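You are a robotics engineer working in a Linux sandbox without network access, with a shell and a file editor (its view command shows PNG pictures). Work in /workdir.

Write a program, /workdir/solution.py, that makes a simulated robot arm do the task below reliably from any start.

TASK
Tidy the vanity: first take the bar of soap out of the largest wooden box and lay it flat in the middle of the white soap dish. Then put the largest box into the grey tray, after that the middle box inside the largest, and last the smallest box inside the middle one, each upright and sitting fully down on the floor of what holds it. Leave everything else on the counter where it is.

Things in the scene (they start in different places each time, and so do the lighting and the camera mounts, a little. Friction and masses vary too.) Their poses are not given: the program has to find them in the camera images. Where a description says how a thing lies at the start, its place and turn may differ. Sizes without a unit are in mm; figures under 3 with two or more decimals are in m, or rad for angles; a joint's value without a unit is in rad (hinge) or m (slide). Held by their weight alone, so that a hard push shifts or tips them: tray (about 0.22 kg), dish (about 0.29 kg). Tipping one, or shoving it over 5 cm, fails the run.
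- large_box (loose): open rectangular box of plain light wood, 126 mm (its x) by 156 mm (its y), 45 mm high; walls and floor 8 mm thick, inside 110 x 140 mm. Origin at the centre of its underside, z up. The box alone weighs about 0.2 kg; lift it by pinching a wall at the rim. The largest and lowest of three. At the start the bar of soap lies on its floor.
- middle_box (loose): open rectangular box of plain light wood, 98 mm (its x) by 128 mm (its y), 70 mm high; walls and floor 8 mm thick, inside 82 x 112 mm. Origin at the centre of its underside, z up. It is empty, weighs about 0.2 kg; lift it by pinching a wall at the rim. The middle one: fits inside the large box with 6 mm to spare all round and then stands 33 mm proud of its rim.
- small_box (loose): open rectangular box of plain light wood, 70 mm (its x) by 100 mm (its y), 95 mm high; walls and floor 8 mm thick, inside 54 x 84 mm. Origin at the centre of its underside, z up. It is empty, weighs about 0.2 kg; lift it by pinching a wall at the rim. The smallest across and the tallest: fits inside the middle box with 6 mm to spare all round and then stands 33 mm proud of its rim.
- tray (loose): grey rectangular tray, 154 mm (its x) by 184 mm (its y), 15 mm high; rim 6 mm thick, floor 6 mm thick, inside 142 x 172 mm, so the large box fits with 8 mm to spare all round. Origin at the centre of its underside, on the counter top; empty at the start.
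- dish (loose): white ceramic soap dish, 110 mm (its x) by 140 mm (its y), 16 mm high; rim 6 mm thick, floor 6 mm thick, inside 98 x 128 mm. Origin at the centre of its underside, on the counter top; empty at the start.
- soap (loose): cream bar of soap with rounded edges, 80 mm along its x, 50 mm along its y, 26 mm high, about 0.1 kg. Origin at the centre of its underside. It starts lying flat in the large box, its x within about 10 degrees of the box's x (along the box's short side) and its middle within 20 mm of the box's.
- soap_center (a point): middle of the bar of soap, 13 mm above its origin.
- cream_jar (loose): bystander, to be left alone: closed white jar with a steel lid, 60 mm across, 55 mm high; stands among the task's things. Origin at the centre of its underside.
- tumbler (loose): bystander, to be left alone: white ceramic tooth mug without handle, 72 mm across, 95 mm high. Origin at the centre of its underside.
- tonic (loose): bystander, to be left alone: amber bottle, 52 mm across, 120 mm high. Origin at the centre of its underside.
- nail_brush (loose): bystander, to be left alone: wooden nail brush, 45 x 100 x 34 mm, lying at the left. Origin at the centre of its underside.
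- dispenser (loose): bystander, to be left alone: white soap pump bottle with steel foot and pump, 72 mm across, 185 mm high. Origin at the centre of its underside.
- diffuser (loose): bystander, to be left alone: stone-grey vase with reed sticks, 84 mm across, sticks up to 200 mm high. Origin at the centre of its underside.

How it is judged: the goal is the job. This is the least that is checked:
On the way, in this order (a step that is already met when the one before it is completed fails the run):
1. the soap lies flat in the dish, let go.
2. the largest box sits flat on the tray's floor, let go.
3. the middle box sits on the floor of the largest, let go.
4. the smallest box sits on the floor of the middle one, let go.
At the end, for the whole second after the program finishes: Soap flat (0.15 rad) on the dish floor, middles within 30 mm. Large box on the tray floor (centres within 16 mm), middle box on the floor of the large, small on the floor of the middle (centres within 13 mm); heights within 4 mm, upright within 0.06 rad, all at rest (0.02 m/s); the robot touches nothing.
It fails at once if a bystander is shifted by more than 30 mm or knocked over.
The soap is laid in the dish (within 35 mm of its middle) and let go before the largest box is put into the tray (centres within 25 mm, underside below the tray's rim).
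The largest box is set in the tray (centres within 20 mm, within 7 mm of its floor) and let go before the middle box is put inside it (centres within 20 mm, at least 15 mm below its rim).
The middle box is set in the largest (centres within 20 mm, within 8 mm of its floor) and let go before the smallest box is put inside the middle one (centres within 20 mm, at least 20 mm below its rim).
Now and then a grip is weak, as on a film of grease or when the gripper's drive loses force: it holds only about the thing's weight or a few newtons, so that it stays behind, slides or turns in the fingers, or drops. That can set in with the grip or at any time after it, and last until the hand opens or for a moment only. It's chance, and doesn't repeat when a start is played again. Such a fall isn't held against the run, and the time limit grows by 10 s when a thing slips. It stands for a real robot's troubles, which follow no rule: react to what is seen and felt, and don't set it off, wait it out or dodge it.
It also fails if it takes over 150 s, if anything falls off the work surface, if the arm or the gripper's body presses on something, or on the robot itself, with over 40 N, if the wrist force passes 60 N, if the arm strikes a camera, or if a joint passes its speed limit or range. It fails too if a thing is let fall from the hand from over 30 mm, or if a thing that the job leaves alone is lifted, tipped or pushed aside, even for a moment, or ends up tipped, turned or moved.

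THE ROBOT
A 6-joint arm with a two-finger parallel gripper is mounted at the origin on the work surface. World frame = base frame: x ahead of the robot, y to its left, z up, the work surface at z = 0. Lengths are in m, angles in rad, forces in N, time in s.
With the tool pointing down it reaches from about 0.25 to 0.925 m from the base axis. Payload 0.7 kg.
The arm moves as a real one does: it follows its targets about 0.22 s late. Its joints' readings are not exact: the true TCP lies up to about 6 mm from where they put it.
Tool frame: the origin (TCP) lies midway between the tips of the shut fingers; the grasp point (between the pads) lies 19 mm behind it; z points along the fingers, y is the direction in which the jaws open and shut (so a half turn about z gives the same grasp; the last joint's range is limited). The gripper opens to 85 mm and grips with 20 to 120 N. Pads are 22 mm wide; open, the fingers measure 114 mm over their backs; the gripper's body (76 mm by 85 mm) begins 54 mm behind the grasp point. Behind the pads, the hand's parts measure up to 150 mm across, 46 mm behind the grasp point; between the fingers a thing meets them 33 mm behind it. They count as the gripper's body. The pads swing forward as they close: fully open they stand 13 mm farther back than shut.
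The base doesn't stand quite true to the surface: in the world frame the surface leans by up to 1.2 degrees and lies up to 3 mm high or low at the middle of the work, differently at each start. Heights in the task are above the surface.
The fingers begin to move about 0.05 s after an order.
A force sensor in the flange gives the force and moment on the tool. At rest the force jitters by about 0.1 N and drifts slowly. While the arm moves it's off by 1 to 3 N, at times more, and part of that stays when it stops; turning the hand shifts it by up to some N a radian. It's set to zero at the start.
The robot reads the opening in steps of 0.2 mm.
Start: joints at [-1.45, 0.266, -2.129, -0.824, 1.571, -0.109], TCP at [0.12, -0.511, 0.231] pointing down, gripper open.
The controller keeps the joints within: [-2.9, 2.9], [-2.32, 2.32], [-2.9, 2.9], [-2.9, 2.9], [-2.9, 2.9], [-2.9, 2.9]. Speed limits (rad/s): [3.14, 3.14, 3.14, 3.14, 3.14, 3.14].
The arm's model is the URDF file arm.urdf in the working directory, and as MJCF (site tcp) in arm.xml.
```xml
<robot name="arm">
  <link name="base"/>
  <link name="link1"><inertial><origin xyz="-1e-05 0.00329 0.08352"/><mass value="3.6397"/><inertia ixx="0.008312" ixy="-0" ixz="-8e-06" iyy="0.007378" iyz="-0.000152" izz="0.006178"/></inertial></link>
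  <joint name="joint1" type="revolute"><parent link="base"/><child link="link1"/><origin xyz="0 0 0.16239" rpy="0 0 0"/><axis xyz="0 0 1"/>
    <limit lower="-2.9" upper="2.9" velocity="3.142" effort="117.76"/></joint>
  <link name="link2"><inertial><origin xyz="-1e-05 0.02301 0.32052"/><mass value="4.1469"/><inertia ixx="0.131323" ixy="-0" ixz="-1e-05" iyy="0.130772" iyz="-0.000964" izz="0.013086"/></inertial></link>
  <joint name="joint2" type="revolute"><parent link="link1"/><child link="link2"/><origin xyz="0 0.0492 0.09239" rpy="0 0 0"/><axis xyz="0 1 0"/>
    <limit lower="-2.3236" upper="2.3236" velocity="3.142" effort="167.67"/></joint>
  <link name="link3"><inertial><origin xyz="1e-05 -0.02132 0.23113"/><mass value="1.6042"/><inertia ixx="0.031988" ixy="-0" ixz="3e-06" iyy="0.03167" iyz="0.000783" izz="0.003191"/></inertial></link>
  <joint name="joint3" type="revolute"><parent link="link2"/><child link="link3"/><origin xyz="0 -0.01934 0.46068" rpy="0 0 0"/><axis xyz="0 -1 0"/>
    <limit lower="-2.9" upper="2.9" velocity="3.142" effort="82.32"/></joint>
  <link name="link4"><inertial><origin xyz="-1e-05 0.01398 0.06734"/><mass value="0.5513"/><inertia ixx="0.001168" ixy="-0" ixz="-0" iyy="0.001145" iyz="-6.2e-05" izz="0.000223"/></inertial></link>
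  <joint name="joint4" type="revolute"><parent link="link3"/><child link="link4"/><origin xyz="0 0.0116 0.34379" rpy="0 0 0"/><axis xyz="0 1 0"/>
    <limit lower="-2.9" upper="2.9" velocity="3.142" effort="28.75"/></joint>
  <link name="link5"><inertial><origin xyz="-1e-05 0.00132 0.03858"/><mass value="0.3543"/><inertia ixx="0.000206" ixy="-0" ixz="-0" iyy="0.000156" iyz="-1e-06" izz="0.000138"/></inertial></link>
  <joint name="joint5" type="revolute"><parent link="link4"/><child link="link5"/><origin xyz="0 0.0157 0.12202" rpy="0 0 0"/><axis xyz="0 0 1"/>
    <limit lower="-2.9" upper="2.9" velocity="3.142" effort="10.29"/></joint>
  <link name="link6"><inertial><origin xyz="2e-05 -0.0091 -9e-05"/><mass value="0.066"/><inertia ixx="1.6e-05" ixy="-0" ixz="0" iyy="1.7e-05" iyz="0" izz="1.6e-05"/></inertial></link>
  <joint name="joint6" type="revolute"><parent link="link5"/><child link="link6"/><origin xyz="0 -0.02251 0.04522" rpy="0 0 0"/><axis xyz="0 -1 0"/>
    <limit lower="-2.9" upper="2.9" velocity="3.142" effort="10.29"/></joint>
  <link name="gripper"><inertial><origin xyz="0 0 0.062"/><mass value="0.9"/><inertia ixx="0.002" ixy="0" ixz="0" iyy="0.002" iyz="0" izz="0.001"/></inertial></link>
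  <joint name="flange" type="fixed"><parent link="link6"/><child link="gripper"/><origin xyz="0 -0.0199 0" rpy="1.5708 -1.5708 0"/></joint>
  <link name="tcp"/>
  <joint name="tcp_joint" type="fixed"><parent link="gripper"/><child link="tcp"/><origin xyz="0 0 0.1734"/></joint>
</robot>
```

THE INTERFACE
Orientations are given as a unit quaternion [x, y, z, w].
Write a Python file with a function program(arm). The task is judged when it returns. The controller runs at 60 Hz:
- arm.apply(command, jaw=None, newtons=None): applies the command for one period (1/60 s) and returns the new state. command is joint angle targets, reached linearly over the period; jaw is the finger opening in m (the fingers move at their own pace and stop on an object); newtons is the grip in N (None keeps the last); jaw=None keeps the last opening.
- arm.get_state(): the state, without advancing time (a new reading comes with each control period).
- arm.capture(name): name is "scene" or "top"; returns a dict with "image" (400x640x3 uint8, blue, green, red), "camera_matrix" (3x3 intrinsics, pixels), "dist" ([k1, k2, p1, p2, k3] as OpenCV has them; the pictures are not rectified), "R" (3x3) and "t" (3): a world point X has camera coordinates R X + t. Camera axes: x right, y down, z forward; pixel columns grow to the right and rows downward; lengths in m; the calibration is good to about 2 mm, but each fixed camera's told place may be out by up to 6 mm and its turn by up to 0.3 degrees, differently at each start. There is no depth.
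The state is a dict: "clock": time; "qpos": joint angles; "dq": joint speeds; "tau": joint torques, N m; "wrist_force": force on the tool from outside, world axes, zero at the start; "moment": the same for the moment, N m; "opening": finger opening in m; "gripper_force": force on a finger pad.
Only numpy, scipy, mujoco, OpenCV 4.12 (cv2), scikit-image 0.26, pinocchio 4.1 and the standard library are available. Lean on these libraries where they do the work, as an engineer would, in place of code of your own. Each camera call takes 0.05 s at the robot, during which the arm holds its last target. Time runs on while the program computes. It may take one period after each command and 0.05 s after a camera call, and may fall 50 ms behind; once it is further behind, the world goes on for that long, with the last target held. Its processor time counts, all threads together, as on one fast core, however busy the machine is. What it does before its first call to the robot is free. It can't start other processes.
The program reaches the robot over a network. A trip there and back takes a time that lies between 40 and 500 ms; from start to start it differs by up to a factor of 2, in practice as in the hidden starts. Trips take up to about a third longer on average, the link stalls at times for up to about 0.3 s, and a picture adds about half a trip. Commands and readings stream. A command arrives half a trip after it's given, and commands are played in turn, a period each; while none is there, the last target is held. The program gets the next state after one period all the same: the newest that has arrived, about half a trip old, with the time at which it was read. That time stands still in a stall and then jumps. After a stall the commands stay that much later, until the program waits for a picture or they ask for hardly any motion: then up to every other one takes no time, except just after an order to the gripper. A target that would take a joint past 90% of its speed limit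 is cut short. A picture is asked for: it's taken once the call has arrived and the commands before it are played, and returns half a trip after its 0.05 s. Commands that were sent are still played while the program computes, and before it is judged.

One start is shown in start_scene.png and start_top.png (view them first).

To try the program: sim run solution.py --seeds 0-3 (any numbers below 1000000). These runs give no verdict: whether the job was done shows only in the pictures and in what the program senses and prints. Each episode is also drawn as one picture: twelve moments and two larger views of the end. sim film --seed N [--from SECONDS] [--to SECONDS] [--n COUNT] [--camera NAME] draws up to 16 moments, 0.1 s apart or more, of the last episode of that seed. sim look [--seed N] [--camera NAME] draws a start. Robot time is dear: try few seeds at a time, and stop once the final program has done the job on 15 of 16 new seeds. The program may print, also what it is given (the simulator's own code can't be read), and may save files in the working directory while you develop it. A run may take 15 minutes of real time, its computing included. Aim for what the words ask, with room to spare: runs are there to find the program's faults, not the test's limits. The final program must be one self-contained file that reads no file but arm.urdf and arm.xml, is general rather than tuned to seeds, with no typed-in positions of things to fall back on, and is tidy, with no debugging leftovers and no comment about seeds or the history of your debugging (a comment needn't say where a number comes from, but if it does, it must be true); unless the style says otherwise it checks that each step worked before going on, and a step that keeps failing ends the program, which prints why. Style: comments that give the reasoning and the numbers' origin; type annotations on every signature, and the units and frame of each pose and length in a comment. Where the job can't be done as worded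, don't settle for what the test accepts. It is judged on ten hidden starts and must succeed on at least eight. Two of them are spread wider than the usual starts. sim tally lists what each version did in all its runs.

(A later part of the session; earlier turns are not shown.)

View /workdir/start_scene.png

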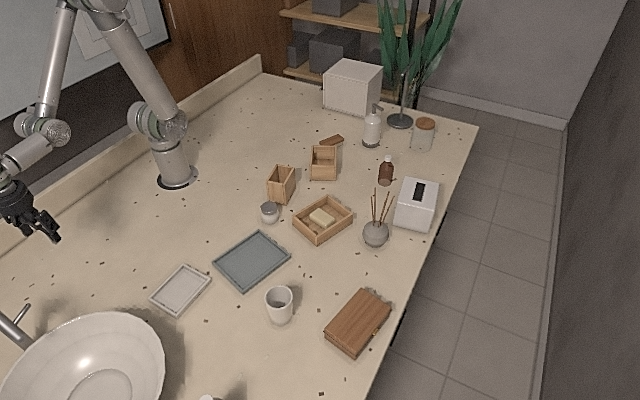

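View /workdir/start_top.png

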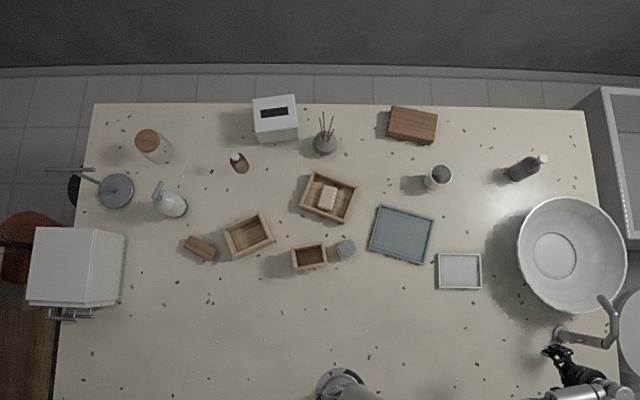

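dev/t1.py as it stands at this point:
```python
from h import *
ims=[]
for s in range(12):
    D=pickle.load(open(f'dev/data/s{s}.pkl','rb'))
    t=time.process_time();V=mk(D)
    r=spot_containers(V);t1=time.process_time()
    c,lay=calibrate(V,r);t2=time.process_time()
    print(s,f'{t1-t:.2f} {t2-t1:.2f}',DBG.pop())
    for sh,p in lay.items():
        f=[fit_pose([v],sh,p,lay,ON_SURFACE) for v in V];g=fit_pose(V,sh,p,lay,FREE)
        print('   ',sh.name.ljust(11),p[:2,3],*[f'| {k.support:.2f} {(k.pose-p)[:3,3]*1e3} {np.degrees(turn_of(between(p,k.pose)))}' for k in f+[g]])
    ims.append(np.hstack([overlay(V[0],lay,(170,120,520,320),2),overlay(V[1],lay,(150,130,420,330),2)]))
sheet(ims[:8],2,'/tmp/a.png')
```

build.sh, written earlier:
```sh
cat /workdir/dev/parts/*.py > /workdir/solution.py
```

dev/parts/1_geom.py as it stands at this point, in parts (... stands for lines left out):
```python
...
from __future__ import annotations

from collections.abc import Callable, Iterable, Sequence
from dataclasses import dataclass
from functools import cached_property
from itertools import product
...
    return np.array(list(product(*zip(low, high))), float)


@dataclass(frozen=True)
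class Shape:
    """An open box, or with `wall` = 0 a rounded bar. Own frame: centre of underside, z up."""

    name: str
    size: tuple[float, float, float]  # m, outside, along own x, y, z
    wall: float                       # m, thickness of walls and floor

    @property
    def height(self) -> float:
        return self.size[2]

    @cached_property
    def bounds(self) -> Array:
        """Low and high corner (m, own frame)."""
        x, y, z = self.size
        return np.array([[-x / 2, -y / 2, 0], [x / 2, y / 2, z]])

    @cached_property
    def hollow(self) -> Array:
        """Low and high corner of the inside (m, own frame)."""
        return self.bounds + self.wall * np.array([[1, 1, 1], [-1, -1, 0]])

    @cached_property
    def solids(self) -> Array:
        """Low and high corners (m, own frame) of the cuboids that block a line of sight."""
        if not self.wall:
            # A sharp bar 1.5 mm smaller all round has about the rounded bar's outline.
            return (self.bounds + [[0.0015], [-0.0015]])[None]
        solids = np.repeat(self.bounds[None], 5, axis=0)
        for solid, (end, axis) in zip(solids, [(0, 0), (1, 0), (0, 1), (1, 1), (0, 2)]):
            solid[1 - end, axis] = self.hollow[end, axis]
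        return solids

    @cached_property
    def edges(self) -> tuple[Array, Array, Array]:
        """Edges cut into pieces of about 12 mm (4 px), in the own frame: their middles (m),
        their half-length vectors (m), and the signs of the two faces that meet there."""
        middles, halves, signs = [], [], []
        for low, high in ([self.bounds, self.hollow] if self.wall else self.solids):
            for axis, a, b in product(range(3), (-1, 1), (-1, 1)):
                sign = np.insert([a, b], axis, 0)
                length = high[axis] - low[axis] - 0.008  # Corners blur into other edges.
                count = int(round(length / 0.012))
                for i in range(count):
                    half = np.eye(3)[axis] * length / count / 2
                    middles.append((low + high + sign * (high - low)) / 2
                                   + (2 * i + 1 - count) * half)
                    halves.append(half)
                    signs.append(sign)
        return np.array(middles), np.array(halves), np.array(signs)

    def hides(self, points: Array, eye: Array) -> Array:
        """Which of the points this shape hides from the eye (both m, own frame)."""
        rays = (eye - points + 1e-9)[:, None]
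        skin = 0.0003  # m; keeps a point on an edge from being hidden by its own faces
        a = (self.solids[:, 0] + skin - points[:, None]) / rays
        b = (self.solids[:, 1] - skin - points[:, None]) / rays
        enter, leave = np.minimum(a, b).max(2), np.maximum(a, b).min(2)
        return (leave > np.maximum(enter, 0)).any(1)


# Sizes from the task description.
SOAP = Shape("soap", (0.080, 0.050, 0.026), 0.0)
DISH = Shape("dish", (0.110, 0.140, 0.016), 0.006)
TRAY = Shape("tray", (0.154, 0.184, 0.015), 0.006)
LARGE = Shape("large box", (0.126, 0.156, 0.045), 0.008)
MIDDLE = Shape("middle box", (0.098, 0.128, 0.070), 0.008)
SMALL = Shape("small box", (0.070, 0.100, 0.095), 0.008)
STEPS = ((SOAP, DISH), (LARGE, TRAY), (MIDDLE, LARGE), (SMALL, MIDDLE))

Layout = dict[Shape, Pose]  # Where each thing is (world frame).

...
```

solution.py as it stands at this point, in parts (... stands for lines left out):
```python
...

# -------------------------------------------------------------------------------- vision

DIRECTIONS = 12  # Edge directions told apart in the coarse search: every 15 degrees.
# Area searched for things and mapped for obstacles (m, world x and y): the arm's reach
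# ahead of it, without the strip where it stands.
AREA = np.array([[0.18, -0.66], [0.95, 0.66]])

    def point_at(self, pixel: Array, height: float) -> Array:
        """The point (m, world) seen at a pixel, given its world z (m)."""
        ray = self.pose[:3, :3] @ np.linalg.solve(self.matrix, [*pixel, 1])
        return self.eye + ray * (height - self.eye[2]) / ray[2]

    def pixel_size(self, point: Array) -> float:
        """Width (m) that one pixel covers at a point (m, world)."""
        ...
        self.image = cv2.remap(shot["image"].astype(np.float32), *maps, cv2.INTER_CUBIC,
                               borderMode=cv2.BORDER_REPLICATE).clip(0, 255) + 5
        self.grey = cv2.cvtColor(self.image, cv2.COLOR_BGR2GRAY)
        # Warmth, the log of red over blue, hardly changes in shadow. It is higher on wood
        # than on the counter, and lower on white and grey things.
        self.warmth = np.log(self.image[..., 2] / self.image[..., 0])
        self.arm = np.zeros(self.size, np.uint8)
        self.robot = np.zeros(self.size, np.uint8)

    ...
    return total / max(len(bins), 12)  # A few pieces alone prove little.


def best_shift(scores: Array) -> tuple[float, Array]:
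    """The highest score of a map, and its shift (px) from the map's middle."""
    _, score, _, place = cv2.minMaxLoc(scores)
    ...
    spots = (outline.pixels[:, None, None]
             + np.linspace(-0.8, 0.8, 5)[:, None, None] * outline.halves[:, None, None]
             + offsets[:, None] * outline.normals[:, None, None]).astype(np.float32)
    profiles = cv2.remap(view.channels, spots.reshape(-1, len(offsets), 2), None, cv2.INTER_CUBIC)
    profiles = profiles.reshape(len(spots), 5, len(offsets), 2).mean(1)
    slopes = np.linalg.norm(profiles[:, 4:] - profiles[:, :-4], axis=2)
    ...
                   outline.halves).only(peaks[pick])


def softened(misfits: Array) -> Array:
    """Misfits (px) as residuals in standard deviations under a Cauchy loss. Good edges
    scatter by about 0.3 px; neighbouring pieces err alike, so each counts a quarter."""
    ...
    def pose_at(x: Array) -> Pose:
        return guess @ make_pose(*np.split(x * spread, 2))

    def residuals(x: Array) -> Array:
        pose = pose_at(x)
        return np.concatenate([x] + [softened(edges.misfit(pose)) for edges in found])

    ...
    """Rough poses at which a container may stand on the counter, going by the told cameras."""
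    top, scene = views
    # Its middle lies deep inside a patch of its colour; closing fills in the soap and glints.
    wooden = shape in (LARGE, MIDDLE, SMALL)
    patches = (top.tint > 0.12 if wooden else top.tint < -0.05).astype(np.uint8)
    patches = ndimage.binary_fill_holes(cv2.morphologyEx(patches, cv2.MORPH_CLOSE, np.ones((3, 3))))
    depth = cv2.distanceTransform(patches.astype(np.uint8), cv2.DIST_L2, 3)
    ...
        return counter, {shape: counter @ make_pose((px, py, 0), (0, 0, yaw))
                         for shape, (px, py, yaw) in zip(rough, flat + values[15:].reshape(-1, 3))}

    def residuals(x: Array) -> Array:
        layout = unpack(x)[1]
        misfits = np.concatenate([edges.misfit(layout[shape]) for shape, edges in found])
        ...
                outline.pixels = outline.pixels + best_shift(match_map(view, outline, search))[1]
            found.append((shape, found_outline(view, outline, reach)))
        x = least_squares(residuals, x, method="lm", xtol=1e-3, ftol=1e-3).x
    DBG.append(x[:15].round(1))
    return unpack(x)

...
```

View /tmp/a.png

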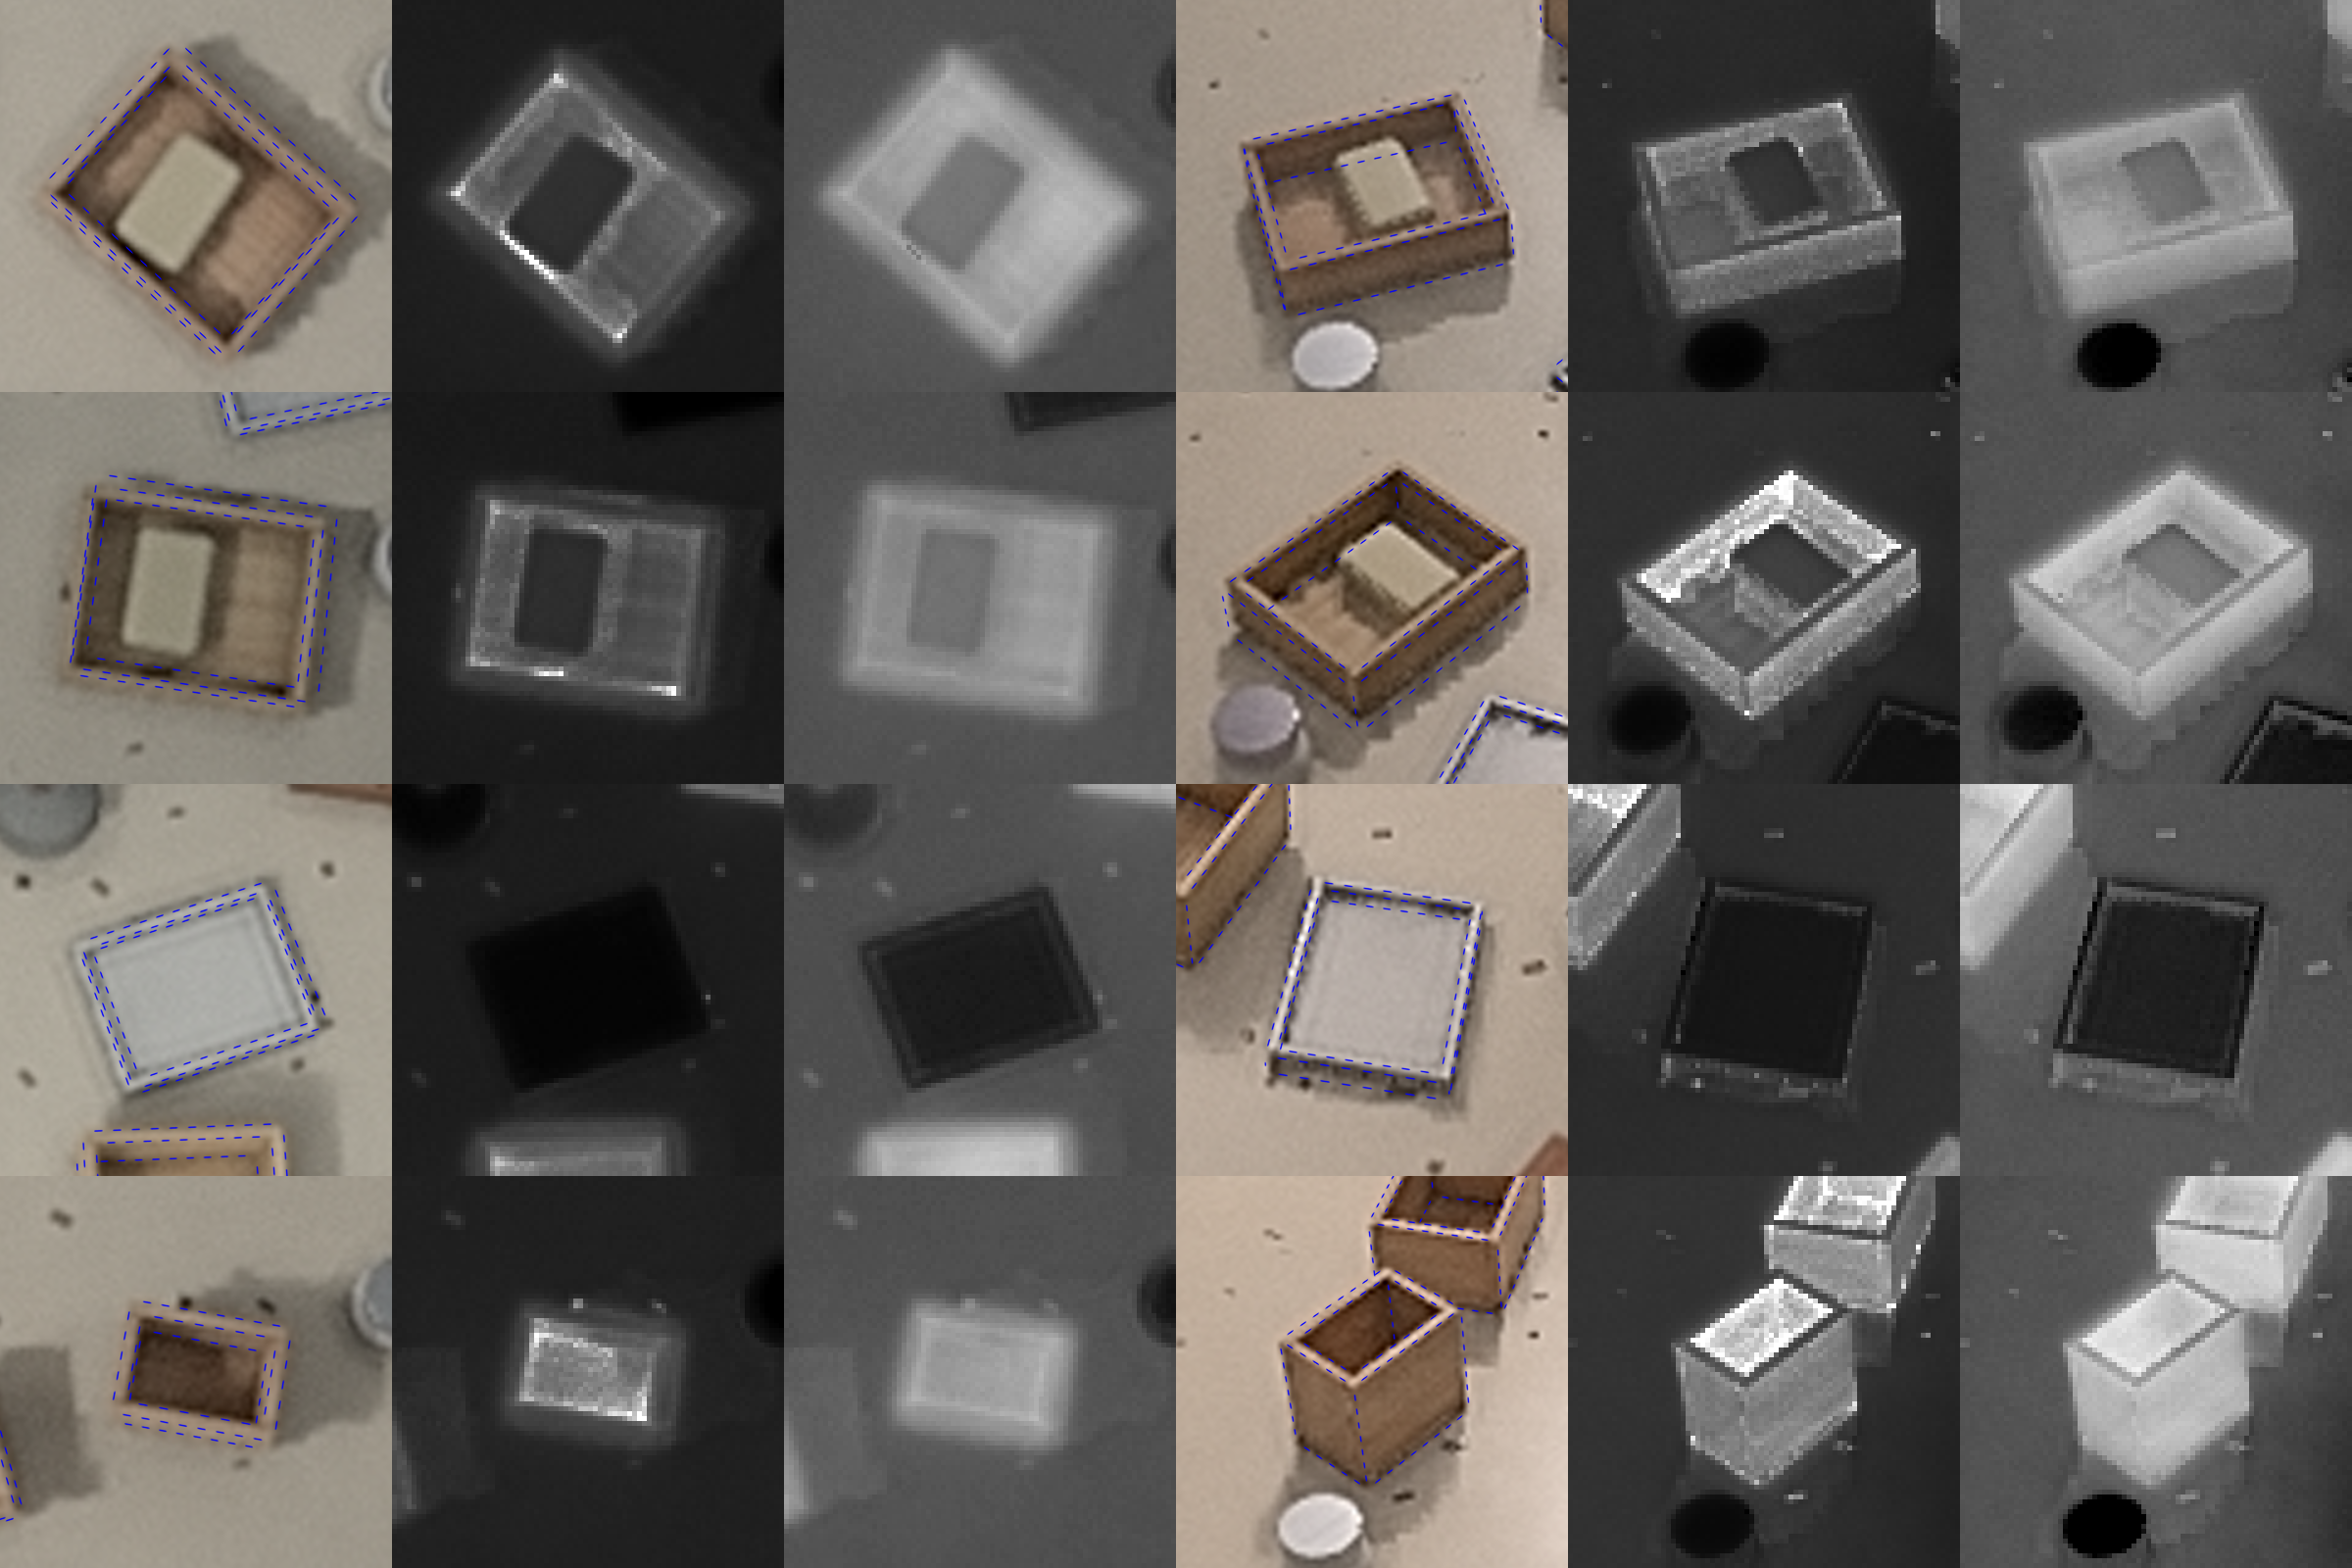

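```bash
cd /workdir; python - <<'E'
import re
p='dev/parts/1_geom.py';s=open(p).read()
a=s.index('    @cached_property\n    def edges');b=s.index('    def hides')
s=s[:a]+'''    @cached_property
    def edges(self) -> tuple[Array, Array, Array, Array]:
        """The outer edges and the rim's inner ones, cut into pieces of about 12 mm (4 px).
        In the own frame: middles (m), half-length vectors (m), the signs of the two faces
        that meet there, and the direction from the edge into the material."""
        pieces = []
        outer = self.bounds if self.wall else self.solids[0]
        for (low, high), side in ((outer, -1), (self.hollow, 1))[:2 if self.wall else 1]:
            for axis, a, b in product(range(3), (-1, 1), (-1, 1)):
                sign = np.insert([a, b], axis, 0)
                if side == 1 and sign[2] < 1:
                    continue  # Edges down inside the box are too faint to be of use.
                length = high[axis] - low[axis] - 0.008  # Corners blur into other edges.
                count = round(length / 0.012)
                for i in range(count):
                    half = np.eye(3)[axis] * length / count / 2
                    middle = (low + high + sign * (high - low)) / 2 + (2 * i + 1 - count) * half
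                    pieces.append((middle, half, sign * [-side, -side, 1], sign * [side, side, -1]))
        middles, halves, faces, inward = np.array(pieces).transpose(1, 0, 2)
        return middles, halves, faces, inward

'''+s[b:]
s=s.replace('''    wall: float                       # m, thickness of walls and floor
''','''    wall: float                       # m, thickness of walls and floor
    tint: int                         # +1 if warmer in colour than the counter, -1 if cooler
''')
s=s.replace('0.026), 0.0)','0.026), 0.0, 1)').replace('), 0.006)','), 0.006, -1)').replace('), 0.008)','), 0.008, 1)')
s=s.replace('''    pose_placeholder''','')
open(p,'w').write(s)

p='dev/parts/2_vision.py';s=open(p).read()
s=s.replace("DIRECTIONS = 12  # Edge directions told apart in the coarse search: every 15 degrees.\n","")
s=s.replace('''        ray = self.pose[:3, :3] @ np.linalg.solve(self.matrix, [*pixel, 1])
        return self.eye + ray * (height - self.eye[2]) / ray[2]
''','''        ray = np.insert(pixel, 2, 1, axis=-1) @ np.linalg.inv(self.matrix).T @ self.pose[:3, :3].T
        return self.eye + ray * (height - self.eye[2]) / ray[..., 2:]
''')
a=s.index("        # Warmth, the log");b=s.index("        self.arm = np.zeros")
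s=s[:a]+s[b:]
a=s.index("    @cached_property\n    def channels");b=s.index("    def shows")
s=s[:a]+'''    @cached_property
    def channels(self) -> Array:
        """Brightness and tint, both as shares of the counter's brightness. The tint is the
        red beyond what bare counter has for as much blue, so shadows hardly change it: it
        is 0 on the counter, above on wood and soap, and below on white and grey things."""
        grid = np.mgrid[AREA[0, 0]:0.8:0.015, AREA[0, 1]:AREA[1, 1]:0.015, 0:1].reshape(3, -1).T
        pixels = self.camera.project(grid).round().astype(int)
        u, v = pixels[self.shows(pixels)].T
        blue, _, red = cv2.split(self.image)
        ratio = cv2.GaussianBlur(red, (0, 0), 1)[v, u] / cv2.GaussianBlur(blue, (0, 0), 1)[v, u]
        # The lamps differ in colour, so the counter's red-to-blue is fitted as a smooth surface.
        rows, columns = self.size
        terms = np.polynomial.polynomial.polyvander2d(v / rows, u / columns, (2, 2))
        errors = ratio - np.median(ratio)
        for limit in (0.10, 0.06, 0.05):
            bare = np.abs(errors) < limit
            weights = np.linalg.lstsq(terms[bare], ratio[bare], rcond=None)[0]
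            errors = ratio - terms @ weights
        counter = np.polynomial.polynomial.polygrid2d(
            np.arange(rows) / rows, np.arange(columns) / columns, weights.reshape(3, 3))
        tint = cv2.GaussianBlur(red - counter.astype(np.float32) * blue, (0, 0), 0.7)
        return np.stack([self.grey, tint]) / np.median(self.grey[v, u])

    @cached_property
    def slopes(self) -> Array:
        """Each channel's gradient, levelled off towards length 1 so that faint and strong
        edges count nearly alike. The knees (per px) are a few times the pictures' noise."""
        slopes = np.array([[cv2.Sobel(channel, cv2.CV_32F, *order, scale=1 / 8)
                            for order in ((1, 0), (0, 1))] for channel in self.channels])
        knees = np.array([0.06, 0.02], np.float32)[:, None, None, None]
        return slopes / np.sqrt((slopes ** 2).sum(1, keepdims=True) + knees ** 2)

    def flecks(self) -> Array:
        """Pixels of the small dark chips in the counter's surface."""
        smooth = cv2.GaussianBlur(self.channels[BRIGHTNESS], (0, 0), 0.7)
        depth = cv2.medianBlur(smooth, 5) * 0 + cv2.morphologyEx(smooth, cv2.MORPH_BLACKHAT, np.ones((7, 7)))
        count, labels, stats, _ = cv2.connectedComponentsWithStats((depth > 0.12).astype(np.uint8))
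        small = [i for i in range(1, count) if stats[i, 4] >= 3 and stats[i, 2:4].max() <= 8]
        pixels = np.array(ndimage.center_of_mass(depth, labels, small)).reshape(-1, 2)[:, ::-1]
        return pixels[self.shows(pixels)]

'''.replace("cv2.medianBlur(smooth, 5) * 0 + ","")+s[b:]
s=s.replace("@dataclass\nclass Camera","BRIGHTNESS, TINT = 0, 1  # The two channels in which edges are looked for.\n\n\n@dataclass\nclass Camera").replace("]])\n\n\nBRIGHT","]])\nBRIGHT")
a=s.index("@dataclass\nclass Outline");b=s.index("def best_shift")
s=s[:a]+'''@dataclass
class Outline:
    """Pieces of a shape's edges as one camera sees them."""

    camera: Camera
    points: Array    # m, the shape's own frame
    pixels: Array    # px
    halves: Array    # px, from a piece's middle to its end
    channels: Array  # in which channel each piece shows
    normals: Array   # unit vectors in the picture along which that channel rises

    def only(self, keep: Array) -> Outline:
        return Outline(self.camera, self.points[keep], self.pixels[keep], self.halves[keep],
                       self.channels[keep], self.normals[keep])

    def misfit(self, pose: Pose) -> Array:
        """Distances (px) from these edges to where a pose would put them."""
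        return ((self.camera.project(transform(pose, self.points)) - self.pixels)
                * self.normals).sum(1)


def expected_outline(view: View, shape: Shape, pose: Pose, others: Layout) -> Outline:
    """The edges of a shape that should show in a view.

    A rim is under 3 px wide, so a fit could slip from one of its edges to the other. Each
    piece therefore has a sense: a silhouette is a step in tint towards the shape's own,
    and any other edge of the rim is a step up in brightness, as the rim faces the lamps."""
    camera = view.camera
    points, halves, faces, inward = shape.edges
    eye = transform(np.linalg.inv(pose), camera.eye)
    world = transform(pose, points)
    pixels = camera.project(world)
    halves = camera.project(transform(pose, points + halves)) - pixels
    lengths = np.linalg.norm(halves, axis=1) + 1e-9
    # An edge seen nearly end-on has no direction in the picture.
    keep = (lengths > 0.8) & view.shows(pixels) & ~shape.hides(points, eye)
    behind, distance = np.zeros(len(points)), np.inf
    for other, place in others.items():
        if other is not shape and np.linalg.norm(place[:2, 3] - pose[:2, 3]) < 0.3:
            back = np.linalg.inv(place)
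            there, eye_there = transform(back, world), transform(back, camera.eye)
            keep &= ~other.hides(there, eye_there)
            backed = other.hides(there, 2 * there - eye_there)
            behind[backed & (behind <= 0)] = other.tint  # Wood is always in front of the tray.
    outer = (faces * inward).sum(1) < -1.5
    outer &= np.abs(points[:, :2] / shape.bounds[1, :2]).max(1) > 0.9
    silhouette = outer & ((faces * (eye - points) > 0).sum(1) == 1)
    tinted = silhouette & (behind != shape.tint)
    keep &= tinted | (faces[:, 2] > 0)
    # The rim lies level with its edges; the body lies behind both faces of a silhouette edge.
    inward = np.where(tinted[:, None], inward * shape.tint, inward * [1, 1, 0])
    normals = halves[:, ::-1] * [1, -1] / lengths[:, None]
    sense = ((camera.project(transform(pose, points + 1e-3 * inward)) - pixels) * normals).sum(1)
    return Outline(camera, points, pixels, halves, np.where(tinted, TINT, BRIGHTNESS),
                   normals * np.sign(sense)[:, None]).only(keep)


def match_map(view: View, outline: Outline, reach: int) -> Array:
    """Mean edge evidence (-1 to 1) for each shift of an outline by up to `reach` px."""
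    total = np.zeros((2 * reach + 1, 2 * reach + 1), np.float32)
    for channel, (u, v), normal in zip(outline.channels.tolist(),
                                       outline.pixels.round().astype(int).tolist(),
                                       outline.normals.tolist()):
        dx, dy = view.slopes[channel, :, max(v - reach, 0):v + reach + 1,
                             max(u - reach, 0):u + reach + 1]
        if dx.shape == total.shape:
            total += cv2.addWeighted(dx, normal[0], dy, normal[1], 0)
    return total / max(len(outline.pixels), 12)  # A few pieces alone prove little.


'''.replace("behind, distance = np.zeros(len(points)), np.inf","behind = np.zeros(len(points))").replace("    outer = (faces * inward).sum(1) < -1.5\n    outer &= ","    outer = ")+s[b:]
a=s.index("    profiles = cv2.remap(view.channels");b=s.index("def softened")
s=s[:a]+'''    # The channels are read as one tall picture, each piece from its own.
    spots[..., 1] += view.size[0] * outline.channels[:, None, None]
    profiles = cv2.remap(view.channels.reshape(-1, view.size[1]),
                         spots.reshape(-1, len(offsets), 2), None, cv2.INTER_LANCZOS4)
    profiles = profiles.reshape(len(spots), 5, -1).mean(1)
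    slopes = profiles[:, 4:] - profiles[:, :-4]
    before, slope, after = slopes[:, :-2], slopes[:, 1:-1], slopes[:, 2:]
    offsets = offsets[3:-3]
    noise = np.where(outline.channels == TINT, 0.010, 0.035)[:, None]  # per px
    peaks = (slope >= before) & (slope > after) & (slope > noise)
    best = (peaks * slope * np.exp(-(offsets / reach) ** 2)).argmax(1)
    pick = np.arange(len(best)), best
    fraction = (after - before)[pick] / (2 * (2 * slope - before - after)[pick] + 1e-9)
    pixels = outline.pixels + (offsets[best] + step * fraction)[:, None] * outline.normals
    return replace(outline, pixels=pixels).only(peaks[pick])


'''+s[b:]
s=s.replace("    patches = (top.tint > 0.12 if wooden else top.tint < -0.05).astype(np.uint8)","    patches = (top.channels[TINT] * shape.tint > 0.05).astype(np.uint8)").replace("    wooden = shape in (LARGE, MIDDLE, SMALL)\n","")
a=s.index("    def residuals(x: Array) -> Array:\n        layout = unpack");b=s.index("    DBG.append(x[:15]")
s=s[:a]+'''    def carried_over(counter: Pose, pixels: Array) -> Array:
        """Pixels in the scene view of points of the counter seen in the top view."""
        above = Camera(top.camera.matrix, between(counter, top.camera.pose))
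        return scene.camera.project(transform(counter, above.point_at(pixels, 0)))

    def residuals(x: Array) -> Array:
        counter, layout = unpack(x)
        misfits = np.concatenate([edges.misfit(layout[shape]) for shape, edges in found])
        apart = (carried_over(counter, pairs[0]) - pairs[1]).ravel()
        return np.r_[x, softened(misfits) if pairing else np.arcsinh(misfits), 2 * softened(apart)]

    top, scene = views
    flecks = [view.flecks() for view in views]
    x = np.zeros(len(spread))
    # The first round takes out the told errors (up to 7 px). After it, the counter's flecks
    # can be paired between the views, which ties the cameras together all over the counter.
    for pairing, reach in ((0, 1.5), (2.5, 2.0), (1.2, 1.5)):  # px
        (counter, layout), found = unpack(x), []
        for view, shape in product(views, rough):
            outline = expected_outline(view, shape, layout[shape], layout)
            if not pairing:
                outline.pixels = outline.pixels + best_shift(match_map(view, outline, 7))[1]
            found.append((shape, found_outline(view, outline, reach)))
        gaps = np.linalg.norm(carried_over(counter, flecks[0])[:, None] - flecks[1], axis=2)
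        pairs = [pixels[index] for pixels, index in zip(flecks, np.nonzero(gaps < pairing))]
        x = least_squares(residuals, x, method="lm", xtol=1e-3, ftol=1e-3).x
    DBG.append((len(pairs[0]),np.median(np.abs(carried_over(unpack(x)[0], pairs[0]) - pairs[1])).round(2)))
'''+s[b:]
open(p,'w').write(s)
E
sed -i 's/from dataclasses import dataclass/from dataclasses import dataclass, replace/' dev/parts/1_geom.py
sed -i 's/DBG.pop())/DBG.pop(),DBG.pop())/' dev/t1.py
sh dev/build.sh; OMP_NUM_THREADS=1 python dev/t1.py
```

```text
0 2.23 0.49 [ 0.6  0.3  0.2 -0.5 -0.1  0.2  0.7  0.8  1.2 -1.7  0.6  0.1  1.1  1.1  0.2] (42, np.float64(0.11))
    tray        [ 0.71 -0.01] | 0.71 [ 0.22 -0.08 -0.01] [ 0.    0.02 -0.  ] | 0.53 [-0.27 -0.01  0.01] [ 0.01  0.01 -0.05] | 0.63 [-0.03 -0.01  0.46] [ 0.23  0.4  -0.  ]
    dish        [ 0.35 -0.28] | 0.84 [-0.15  0.2   0.01] [-0.  0.  0.] | 0.73 [ 0.26 -0.22  0.01] [ 0.    0.02 -0.08] | 0.78 [-0.27 -0.01 -0.44] [-0.01  0.59  0.01]
    large box   [ 0.44 -0.01] | 0.68 [-0.18  0.92  0.02] [0.   0.02 0.16] | 0.78 [ 0.11 -0.36  0.01] [-0.01 -0.   -0.04] | 0.74 [-0.96  0.43 -0.46] [-0.81  0.66  0.27]
    middle box  [0.64 0.29] | 0.96 [-0.12 -0.22 -0.01] [-0.01 -0.01 -0.24] | 0.85 [0.16 0.22 0.01] [-0.01 -0.    0.04] | 0.92 [ 1.   -1.37 -1.19] [-1.5  -0.33 -0.29]
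    small box   [0.49 0.25] | 0.71 [-0.22  0.06  0.  ] [-0.01  0.01 -0.36] | 0.85 [ 0.18  0.05 -0.02] [-0.01 -0.   -0.09] | 0.80 [-0.34 -0.36 -0.28] [-0.45  0.11 -0.1 ]
1 2.05 0.43 [ 1.  -0.6 -0.5  0.6  0.3 -0.1 -0.  -0.9  0.8  0.2  0.2  0.1 -0.5  0.1  1.6] (43, np.float64(0.11))
    tray        [ 0.53 -0.37] | 0.47 [-0.16  0.29 -0.02] [ 0.02 -0.    0.28] | 0.62 [-0.12 -0.03  0.05] [0.05 0.01 0.  ] | 0.54 [-0.22  0.21  0.1 ] [ 0.75  0.26 -0.08]
    dish        [ 0.68 -0.07] | 0.77 [-0.09  0.21 -0.01] [-0.   -0.01 -0.13] | 0.84 [ 0.15 -0.38 -0.  ] [0.01 0.01 0.13] | 0.81 [-0.03  0.12 -0.47] [0.34 0.09 0.01]
    large box   [0.51 0.2 ] | 0.70 [-1.26  1.39  0.01] [ 0.    0.01 -0.23] | 0.74 [ 0.68 -0.04 -0.01] [-0.01  0.02  0.29] | 0.72 [-0.52  0.71 -3.78] [-1.44  0.68  0.04]
    middle box  [ 0.52 -0.05] | 0.58 [-0.39  0.27  0.02] [-0.    0.02  0.01] | 0.80 [ 0.18 -0.1  -0.02] [-0.01 -0.01  0.08] | 0.70 [-0.34  0.19 -0.62] [-0.09  0.16  0.09]
    small box   [0.49 0.41] | 0.81 [0.01 0.14 0.01] [-0.01  0.03 -0.44] | 0.78 [ 0.15 -0.88 -0.01] [-0.01 -0.    0.56] | 0.86 [ 0.12 -2.28 -1.07] [-1.55  0.71 -0.05]
2 1.98 0.47 [ 0.2  0.8  0.4 -0.8 -0.7  0.5  0.7 -0.3 -0.9 -0.9 -0.   0.4 -0.2  1.5 -0.4] (44, np.float64(0.11))
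    tray        [ 0.51 -0.29] | 0.64 [ 1.16 -0.01 -0.  ] [ 0.02  0.   -0.37] | 0.48 [-1.31 -0.05  0.02] [0.01 0.03 0.06] | 0.55 [0.51 0.22 2.51] [ 1.65 -0.06 -0.24]
    dish        [ 0.63 -0.05] | 0.78 [-0.26  0.1  -0.  ] [-0.   -0.    0.04] | 0.74 [ 0.24 -0.16  0.02] [ 0.01  0.01 -0.06] | 0.77 [-0.12  0.15 -0.45] [ 0.25  0.37 -0.02]
    large box   [0.37 0.23] | 0.78 [-0.38  0.16  0.02] [-0.01 -0.   -0.08] | 0.81 [ 0.41 -0.04 -0.02] [-0.01 -0.01  0.12] | 0.82 [-0.03 -0.63 -0.92] [-0.89 -0.54  0.1 ]
    middle box  [0.64 0.29] | 0.92 [-0.18  0.03 -0.01] [-0.01 -0.02 -0.16] | 0.83 [0.2  0.11 0.  ] [-0.01 -0.    0.31] | 0.88 [ 0.21 -0.45 -0.52] [-0.49 -0.44  0.07]
    small box   [0.48 0.05] | 0.85 [-0.23 -0.23 -0.  ] [ 0.    0.01 -0.16] | 0.92 [ 0.2   0.13 -0.01] [-0.01 -0.    0.16] | 0.87 [-0.14  0.07 -0.29] [-0.08  0.06  0.01]
3 1.65 0.43 [ 0.1  0.2  0.8 -0.3 -0.9 -0.3  0.1 -0.9 -1.   0.3 -0.2  0.9 -0.4  0.4 -1.8] (44, np.float64(0.11))
    tray        [ 0.63 -0.06] | 0.73 [0.69 0.03 0.02] [-0.   -0.    0.11] | 0.41 [-0.84 -0.42 -0.03] [-0.01 -0.01 -0.15] | 0.56 [ 0.13 -0.    0.78] [ 0.33 -0.31 -0.04]
    dish        [ 0.41 -0.25] | 0.80 [-0.48  0.17 -0.  ] [0.   0.   0.04] | 0.73 [ 0.65 -0.14  0.01] [-0.    0.01 -0.26] | 0.76 [-0.35  0.09 -1.06] [ 0.03  0.52 -0.05]
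    large box   [0.67 0.18] | 0.80 [-0.4   0.37 -0.02] [0.   0.02 0.  ] | 0.63 [0.44 0.1  0.  ] [-0.01  0.    0.02] | 0.72 [-0.5   0.09 -1.2 ] [-0.49  0.94  0.05]
    middle box  [0.48 0.09] | 0.82 [-0.17  0.63 -0.01] [-0.    0.03 -0.29] | 0.85 [ 0.33 -0.29 -0.  ] [-0.01 -0.01  0.48] | 0.82 [-0.7   0.64 -1.02] [-0.1   0.47  0.13]
    small box   [0.44 0.31] | 0.80 [-0.17  0.02 -0.01] [-0.02  0.01 -0.32] | 0.86 [ 0.32 -0.06  0.01] [-0.01 -0.01  0.44] | 0.82 [ 0.13 -1.32 -0.62] [-1.08 -0.23  0.24]
4 2.05 0.34 [-0.1 -0.3 -0.7  0.2 -0.4 -1.5 -0.2  0.9  0.9 -1.   1.2  0.8  0.3 -0.5  1.3] (44, np.float64(0.1))
    tray        [ 0.67 -0.23] | 0.47 [ 0.5  -0.18 -0.04] [ 0.    0.01 -0.05] | 0.58 [-0.17  0.25  0.  ] [ 0.02 -0.    0.03] | 0.53 [ 0.1  -0.01  0.53] [ 0.44  0.09 -0.05]
    dish        [ 0.41 -0.42] | 0.70 [-0.07  0.21  0.01] [-0.02  0.   -0.06] | 0.72 [ 0.05 -0.13 -0.  ] [-0.01  0.01  0.16] | 0.71 [-0.19 -0.05 -0.33] [-0.57  0.32  0.17]
    large box   [0.43 0.39] | 0.77 [-0.22  0.12  0.03] [ 0.01 -0.    0.06] | 0.85 [ 0.12 -0.27 -0.01] [-0.01 -0.01 -0.08] | 0.80 [ 0.14  0.11 -0.35] [ 0.03 -0.32 -0.08]
    middle box  [0.61 0.25] | 0.81 [-0.3   0.27  0.01] [-0.01  0.01  0.04] | 0.85 [ 0.33 -0.39  0.  ] [ 0.   -0.02  0.05] | 0.85 [ 0.13  0.12 -0.84] [-0.23 -0.12  0.01]
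    small box   [ 0.5  -0.02] | 0.78 [-0.26  0.1   0.01] [ 0.02  0.02 -0.02] | 0.93 [ 0.31 -0.26 -0.01] [-0.01 -0.02  0.21] | 0.89 [-0.32  0.86 -0.72] [0.39 0.18 0.08]
5 1.89 0.42 [-0.2 -0.5 -1.4 -0.1  0.1 -1.7 -0.3 -0.2 -0.3 -0.   1.2  0.8 -1.2  1.4  0.3] (45, np.float64(0.14))
    tray        [ 0.37 -0.33] | 0.54 [ 0.5   0.02 -0.04] [0.03 0.01 0.03] | 0.37 [-1.36  0.23 -0.  ] [ 0.04 -0.06 -0.03] | 0.52 [0.78 0.18 2.26] [ 1.46 -2.11 -0.39]
    dish        [ 0.64 -0.14] | 0.82 [-0.2   0.04  0.  ] [-0.   -0.01 -0.09] | 0.71 [ 0.36 -0.02  0.01] [0.01 0.   0.03] | 0.76 [ 0.07  0.11 -0.38] [ 0.21 -0.16 -0.03]
    large box   [ 0.47 -0.03] | 0.63 [-0.33  0.53  0.01] [ 0.01  0.01 -0.14] | 0.80 [ 0.28 -0.21 -0.01] [ 0.   -0.01  0.27] | 0.74 [-0.26  0.77 -0.85] [ 0.46  0.16 -0.  ]
    middle box  [0.47 0.44] | 0.69 [-0.51  0.24  0.01] [-0.01  0.   -0.03] | 0.81 [ 0.35 -0.25 -0.01] [-0.01 -0.01  0.07] | 0.80 [ 0.09 -0.6  -1.21] [-0.9  -0.61  0.14]
    small box   [0.58 0.21] | 0.86 [-0.03 -0.04  0.  ] [-0.02  0.02 -0.36] | 0.77 [-0.03  0.18  0.  ] [-0.   -0.01  0.31] | 0.84 [-0.01 -0.69 -0.02] [-0.49  0.03 -0.02]
6 1.90 0.41 [ 0.2 -0.   0.7  0.3 -0.7  0.  -0.1 -0.   0.2 -0.8 -0.2  0.4  0.5  0.   1.2] (42, np.float64(0.11))
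    tray        [ 0.64 -0.16] | 0.45 [ 0.33 -0.96 -0.04] [ 0.    0.01 -0.8 ] | 0.47 [-0.14  0.37  0.02] [0.   0.02 0.11] | 0.43 [-0.07 -0.15  0.86] [0.07 0.55 0.01]
    dish        [ 0.47 -0.4 ] | 0.72 [-0.02  0.27  0.01] [-0.01 -0.   -0.08] | 0.76 [ 0.02 -0.06  0.01] [0.   0.02 0.13] | 0.73 [-0.13  0.03 -0.24] [-0.12  0.38  0.05]
    large box   [0.55 0.05] | 0.66 [-0.71  0.3   0.03] [-0.    0.01 -0.13] | 0.81 [ 0.55 -0.29 -0.01] [-0.01 -0.01 -0.18] | 0.75 [-0.2   0.11 -1.25] [-0.43  0.04 -0.08]
    middle box  [0.58 0.4 ] | 0.79 [-0.44  0.2   0.02] [-0.01  0.02 -0.12] | 0.71 [ 0.92 -0.71 -0.01] [-0.   -0.02  0.56] | 0.73 [ 0.15  0.19 -1.55] [-0.55 -0.1   0.03]
    small box   [0.55 0.23] | 0.70 [0.03 0.16 0.  ] [-0.    0.02 -0.02] | 0.66 [-0.17 -0.21 -0.01] [0.   0.01 0.36] | 0.74 [-2.   -1.22 -0.09] [0.05 1.55 0.49]
7 1.87 0.36 [ 0.2 -0.6 -0.5 -1.2 -0.6  1.  -0.4 -0.5 -0.2 -1.3 -0.3 -1.2 -0.8  1.5 -0.9] (41, np.float64(0.14))
    tray        [ 0.68 -0.22] | 0.54 [ 0.29 -0.17 -0.03] [ 0.02 -0.01  0.26] | 0.55 [-0.13  0.1  -0.01] [ 0.   -0.02 -0.1 ] | 0.55 [ 0.18 -0.09  0.28] [ 0.14 -0.61 -0.13]
    dish        [ 0.54 -0.44] | 0.72 [-0.29  0.76  0.02] [-0.01 -0.01  0.1 ] | 0.81 [ 0.17 -0.29 -0.  ] [ 0.01  0.   -0.05] | 0.79 [-0.21  0.11 -0.92] [ 0.02 -0.02 -0.01]
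    large box   [ 0.51 -0.05] | 0.76 [0.01 1.41 0.02] [0.   0.02 0.07] | 0.93 [ 0.47 -0.35 -0.  ] [-0.01  0.02  0.08] | 0.88 [-0.49  0.74 -1.24] [-0.15  0.62  0.09]
    middle box  [0.66 0.17] | 0.79 [-0.21  0.17  0.01] [-0.    0.    0.23] | 0.64 [0.13 0.02 0.  ] [-0.   -0.01 -0.13] | 0.69 [ 0.36 -0.23 -0.58] [-0.48 -0.3  -0.03]
    small box   [0.51 0.29] | 0.95 [-0.25  0.15 -0.  ] [-0.02  0.02 -0.26] | 0.86 [ 0.32 -0.36 -0.  ] [-0.   -0.01  0.35] | 0.89 [-0.5  -0.2  -0.69] [-0.42  0.26  0.13]
8 1.92 0.39 [-0.4 -0.4  1.2  0.3  0.  -0.7 -0.9 -0.6 -0.6  1.1 -0.1 -0.   0.2 -0.3  0.7] (36, np.float64(0.11))
    tray        [ 0.4  -0.39] | 0.60 [-0.2  -0.34  0.03] [-0.02  0.   -0.17] | 0.42 [0.16 0.46 0.03] [0.03 0.01 0.01] | 0.56 [0.1  0.34 0.85] [ 0.39  0.43 -0.03]
    dish        [ 0.61 -0.22] | 0.80 [-0.39  0.53 -0.01] [-0.    0.    0.15] | 0.76 [ 0.32 -0.45  0.01] [ 0.01  0.01 -0.09] | 0.78 [-0.25  0.16 -1.06] [0.01 0.26 0.01]
    large box   [0.35 0.3 ] | 0.45 [-1.96  0.29  0.01] [-0.01  0.   -0.5 ] | 0.75 [ 0.71  0.54 -0.02] [-0.01 -0.02  0.38] | 0.63 [ 0.47  0.16 -1.89] [-1.49 -1.26  0.34]
    middle box  [0.55 0.09] | 0.55 [-0.28 -0.27  0.01] [ 0.    0.02 -0.24] | 0.85 [ 0.08  0.07 -0.01] [-0.01 -0.01  0.08] | 0.73 [-0.15 -0.39 -0.03] [-0.33  0.08  0.08]
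    small box   [0.68 0.19] | 0.59 [ 0.51  1.53 -0.01] [-0.    0.02 -0.84] | 0.71 [-0.42 -0.01  0.  ] [ 0.    0.   -0.06] | 0.66 [-1.2   0.11  0.86] [ 0.45  0.8  -0.77]
9 1.94 0.32 [ 0.3  1.1 -0.2 -0.  -0.7 -0.   1.2  0.5 -0.2 -0.9  0.7  0.9  0.2 -0.7  1.2] (38, np.float64(0.1))
    tray        [ 0.41 -0.26] | 0.62 [ 0.12  0.13 -0.02] [0.03 0.   0.2 ] | 0.41 [0.14 0.04 0.02] [ 0.02  0.01 -0.05] | 0.51 [-0.03  0.59  1.74] [1.7  1.   0.01]
    dish        [ 0.71 -0.08] | 0.80 [ 0.03  0.02 -0.  ] [-0.   -0.01  0.02] | 0.78 [ 0.1  -0.03 -0.01] [-0.    0.   -0.05] | 0.79 [ 0.1  0.  -0.1] [-0.09 -0.19 -0.02]
    large box   [0.65 0.28] | 0.80 [-0.55 -0.17  0.03] [-0.    0.01 -0.  ] | 0.78 [ 0.36  0.28 -0.01] [-0.   -0.01  0.04] | 0.77 [-0.27 -0.02 -0.35] [-0.3   0.1   0.02]
    middle box  [0.39 0.24] | 0.77 [ 0.06  0.01 -0.01] [-0.02  0.01 -0.45] | 0.84 [-0.07  0.15 -0.01] [-0.01 -0.01  0.39] | 0.85 [ 0.46 -1.75 -0.92] [-1.56 -0.14  0.08]
    small box   [0.43 0.05] | 0.65 [-0.03  0.06  0.01] [-0.    0.02  0.22] | 0.90 [-0.04  0.04 -0.01] [-0.01 -0.01 -0.14] | 0.79 [-0.4  -0.39 -0.05] [-0.42  0.19  0.12]
10 1.78 0.54 [-0.4 -0.1 -0.6  1.  -0.7 -0.4 -0.3  0.6 -0.1 -0.6 -0.3  0.7 -0.2 -0.3  2. ] (15, np.float64(0.15))
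    tray        [ 0.49 -0.37] | 0.41 [ 0.97  1.01 -0.06] [ 0.03  0.   -0.03] | 0.37 [-1.14  0.39  0.01] [-0.    0.01  0.12] | 0.43 [ 1.83  0.5  -1.96] [ 0.86 -4.08 -0.55]
    dish        [ 0.7  -0.17] | 0.78 [-0.7   0.61  0.01] [ 0.   -0.01 -0.48] | 0.72 [ 0.51 -0.66  0.01] [0.02 0.01 0.23] | 0.76 [-0.07  0.33 -1.63] [ 0.9  -0.34 -0.15]
    large box   [0.53 0.16] | 0.68 [-0.48  0.54  0.02] [ 0.    0.01 -0.56] | 0.81 [ 0.22 -0.1   0.  ] [ 0.03 -0.01  0.33] | 0.76 [-0.25  1.32 -0.5 ] [ 0.92  0.13 -0.29]
    middle box  [0.67 0.1 ] | 0.76 [ 0.25  0.   -0.01] [ 0.    0.   -0.21] | 0.88 [-0.18  0.17  0.01] [ 0.01 -0.03  0.06] | 0.81 [0.84 0.13 0.63] [ 0.37 -0.69 -0.17]
    small box   [0.44 0.33] | 0.73 [-0.27 -0.17  0.01] [-0.01 -0.   -0.33] | 0.78 [ 0.12  0.66 -0.  ] [ 0.01 -0.02  0.62] | 0.76 [ 1.89 -0.88  0.31] [-0.08 -1.3   0.12]
11 1.95 0.31 [ 0.5 -0.  -0.1  0.1 -0.1 -0.1  0.2 -0.7 -0.   0.4  0.1  0.4 -0.4 -0.7 -0.4] (36, np.float64(0.11))
    tray        [ 0.46 -0.23] | 0.74 [ 0.32 -0.41  0.  ] [-0.    0.   -0.03] | 0.50 [-0.11  0.37  0.01] [0.02 0.01 0.05] | 0.61 [ 0.19 -0.05  0.84] [ 0.2   0.26 -0.  ]
    dish        [ 0.66 -0.17] | 0.80 [-0.54  0.12 -0.  ] [-0.   -0.01 -0.01] | 0.73 [ 0.37 -0.1   0.01] [0.01 0.01 0.01] | 0.76 [-0.08  0.19 -0.76] [ 0.19  0.17 -0.02]
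    large box   [0.52 0.3 ] | 0.64 [-0.72  0.09 -0.  ] [-0.  -0.  -0.1] | 0.76 [ 0.66 -0.04 -0.01] [ 0.   -0.01  0.2 ] | 0.71 [ 0.21  0.28 -0.92] [ 0.11 -0.48 -0.15]
    middle box  [ 0.43 -0.01] | 0.73 [-0.07  0.59 -0.01] [ 0.02  0.02 -0.16] | 0.86 [ 0.02 -0.39 -0.  ] [-0.01 -0.02  0.06] | 0.79 [-0.32  0.76 -0.63] [ 0.39  0.12 -0.12]
    small box   [0.58 0.1 ] | 0.81 [-0.39  0.45  0.  ] [ 0.    0.02 -0.59] | 0.75 [ 0.61 -0.38 -0.  ] [ 0.   -0.03  0.77] | 0.77 [ 0.54  0.66 -1.05] [ 0.05 -0.46  0.07]
```

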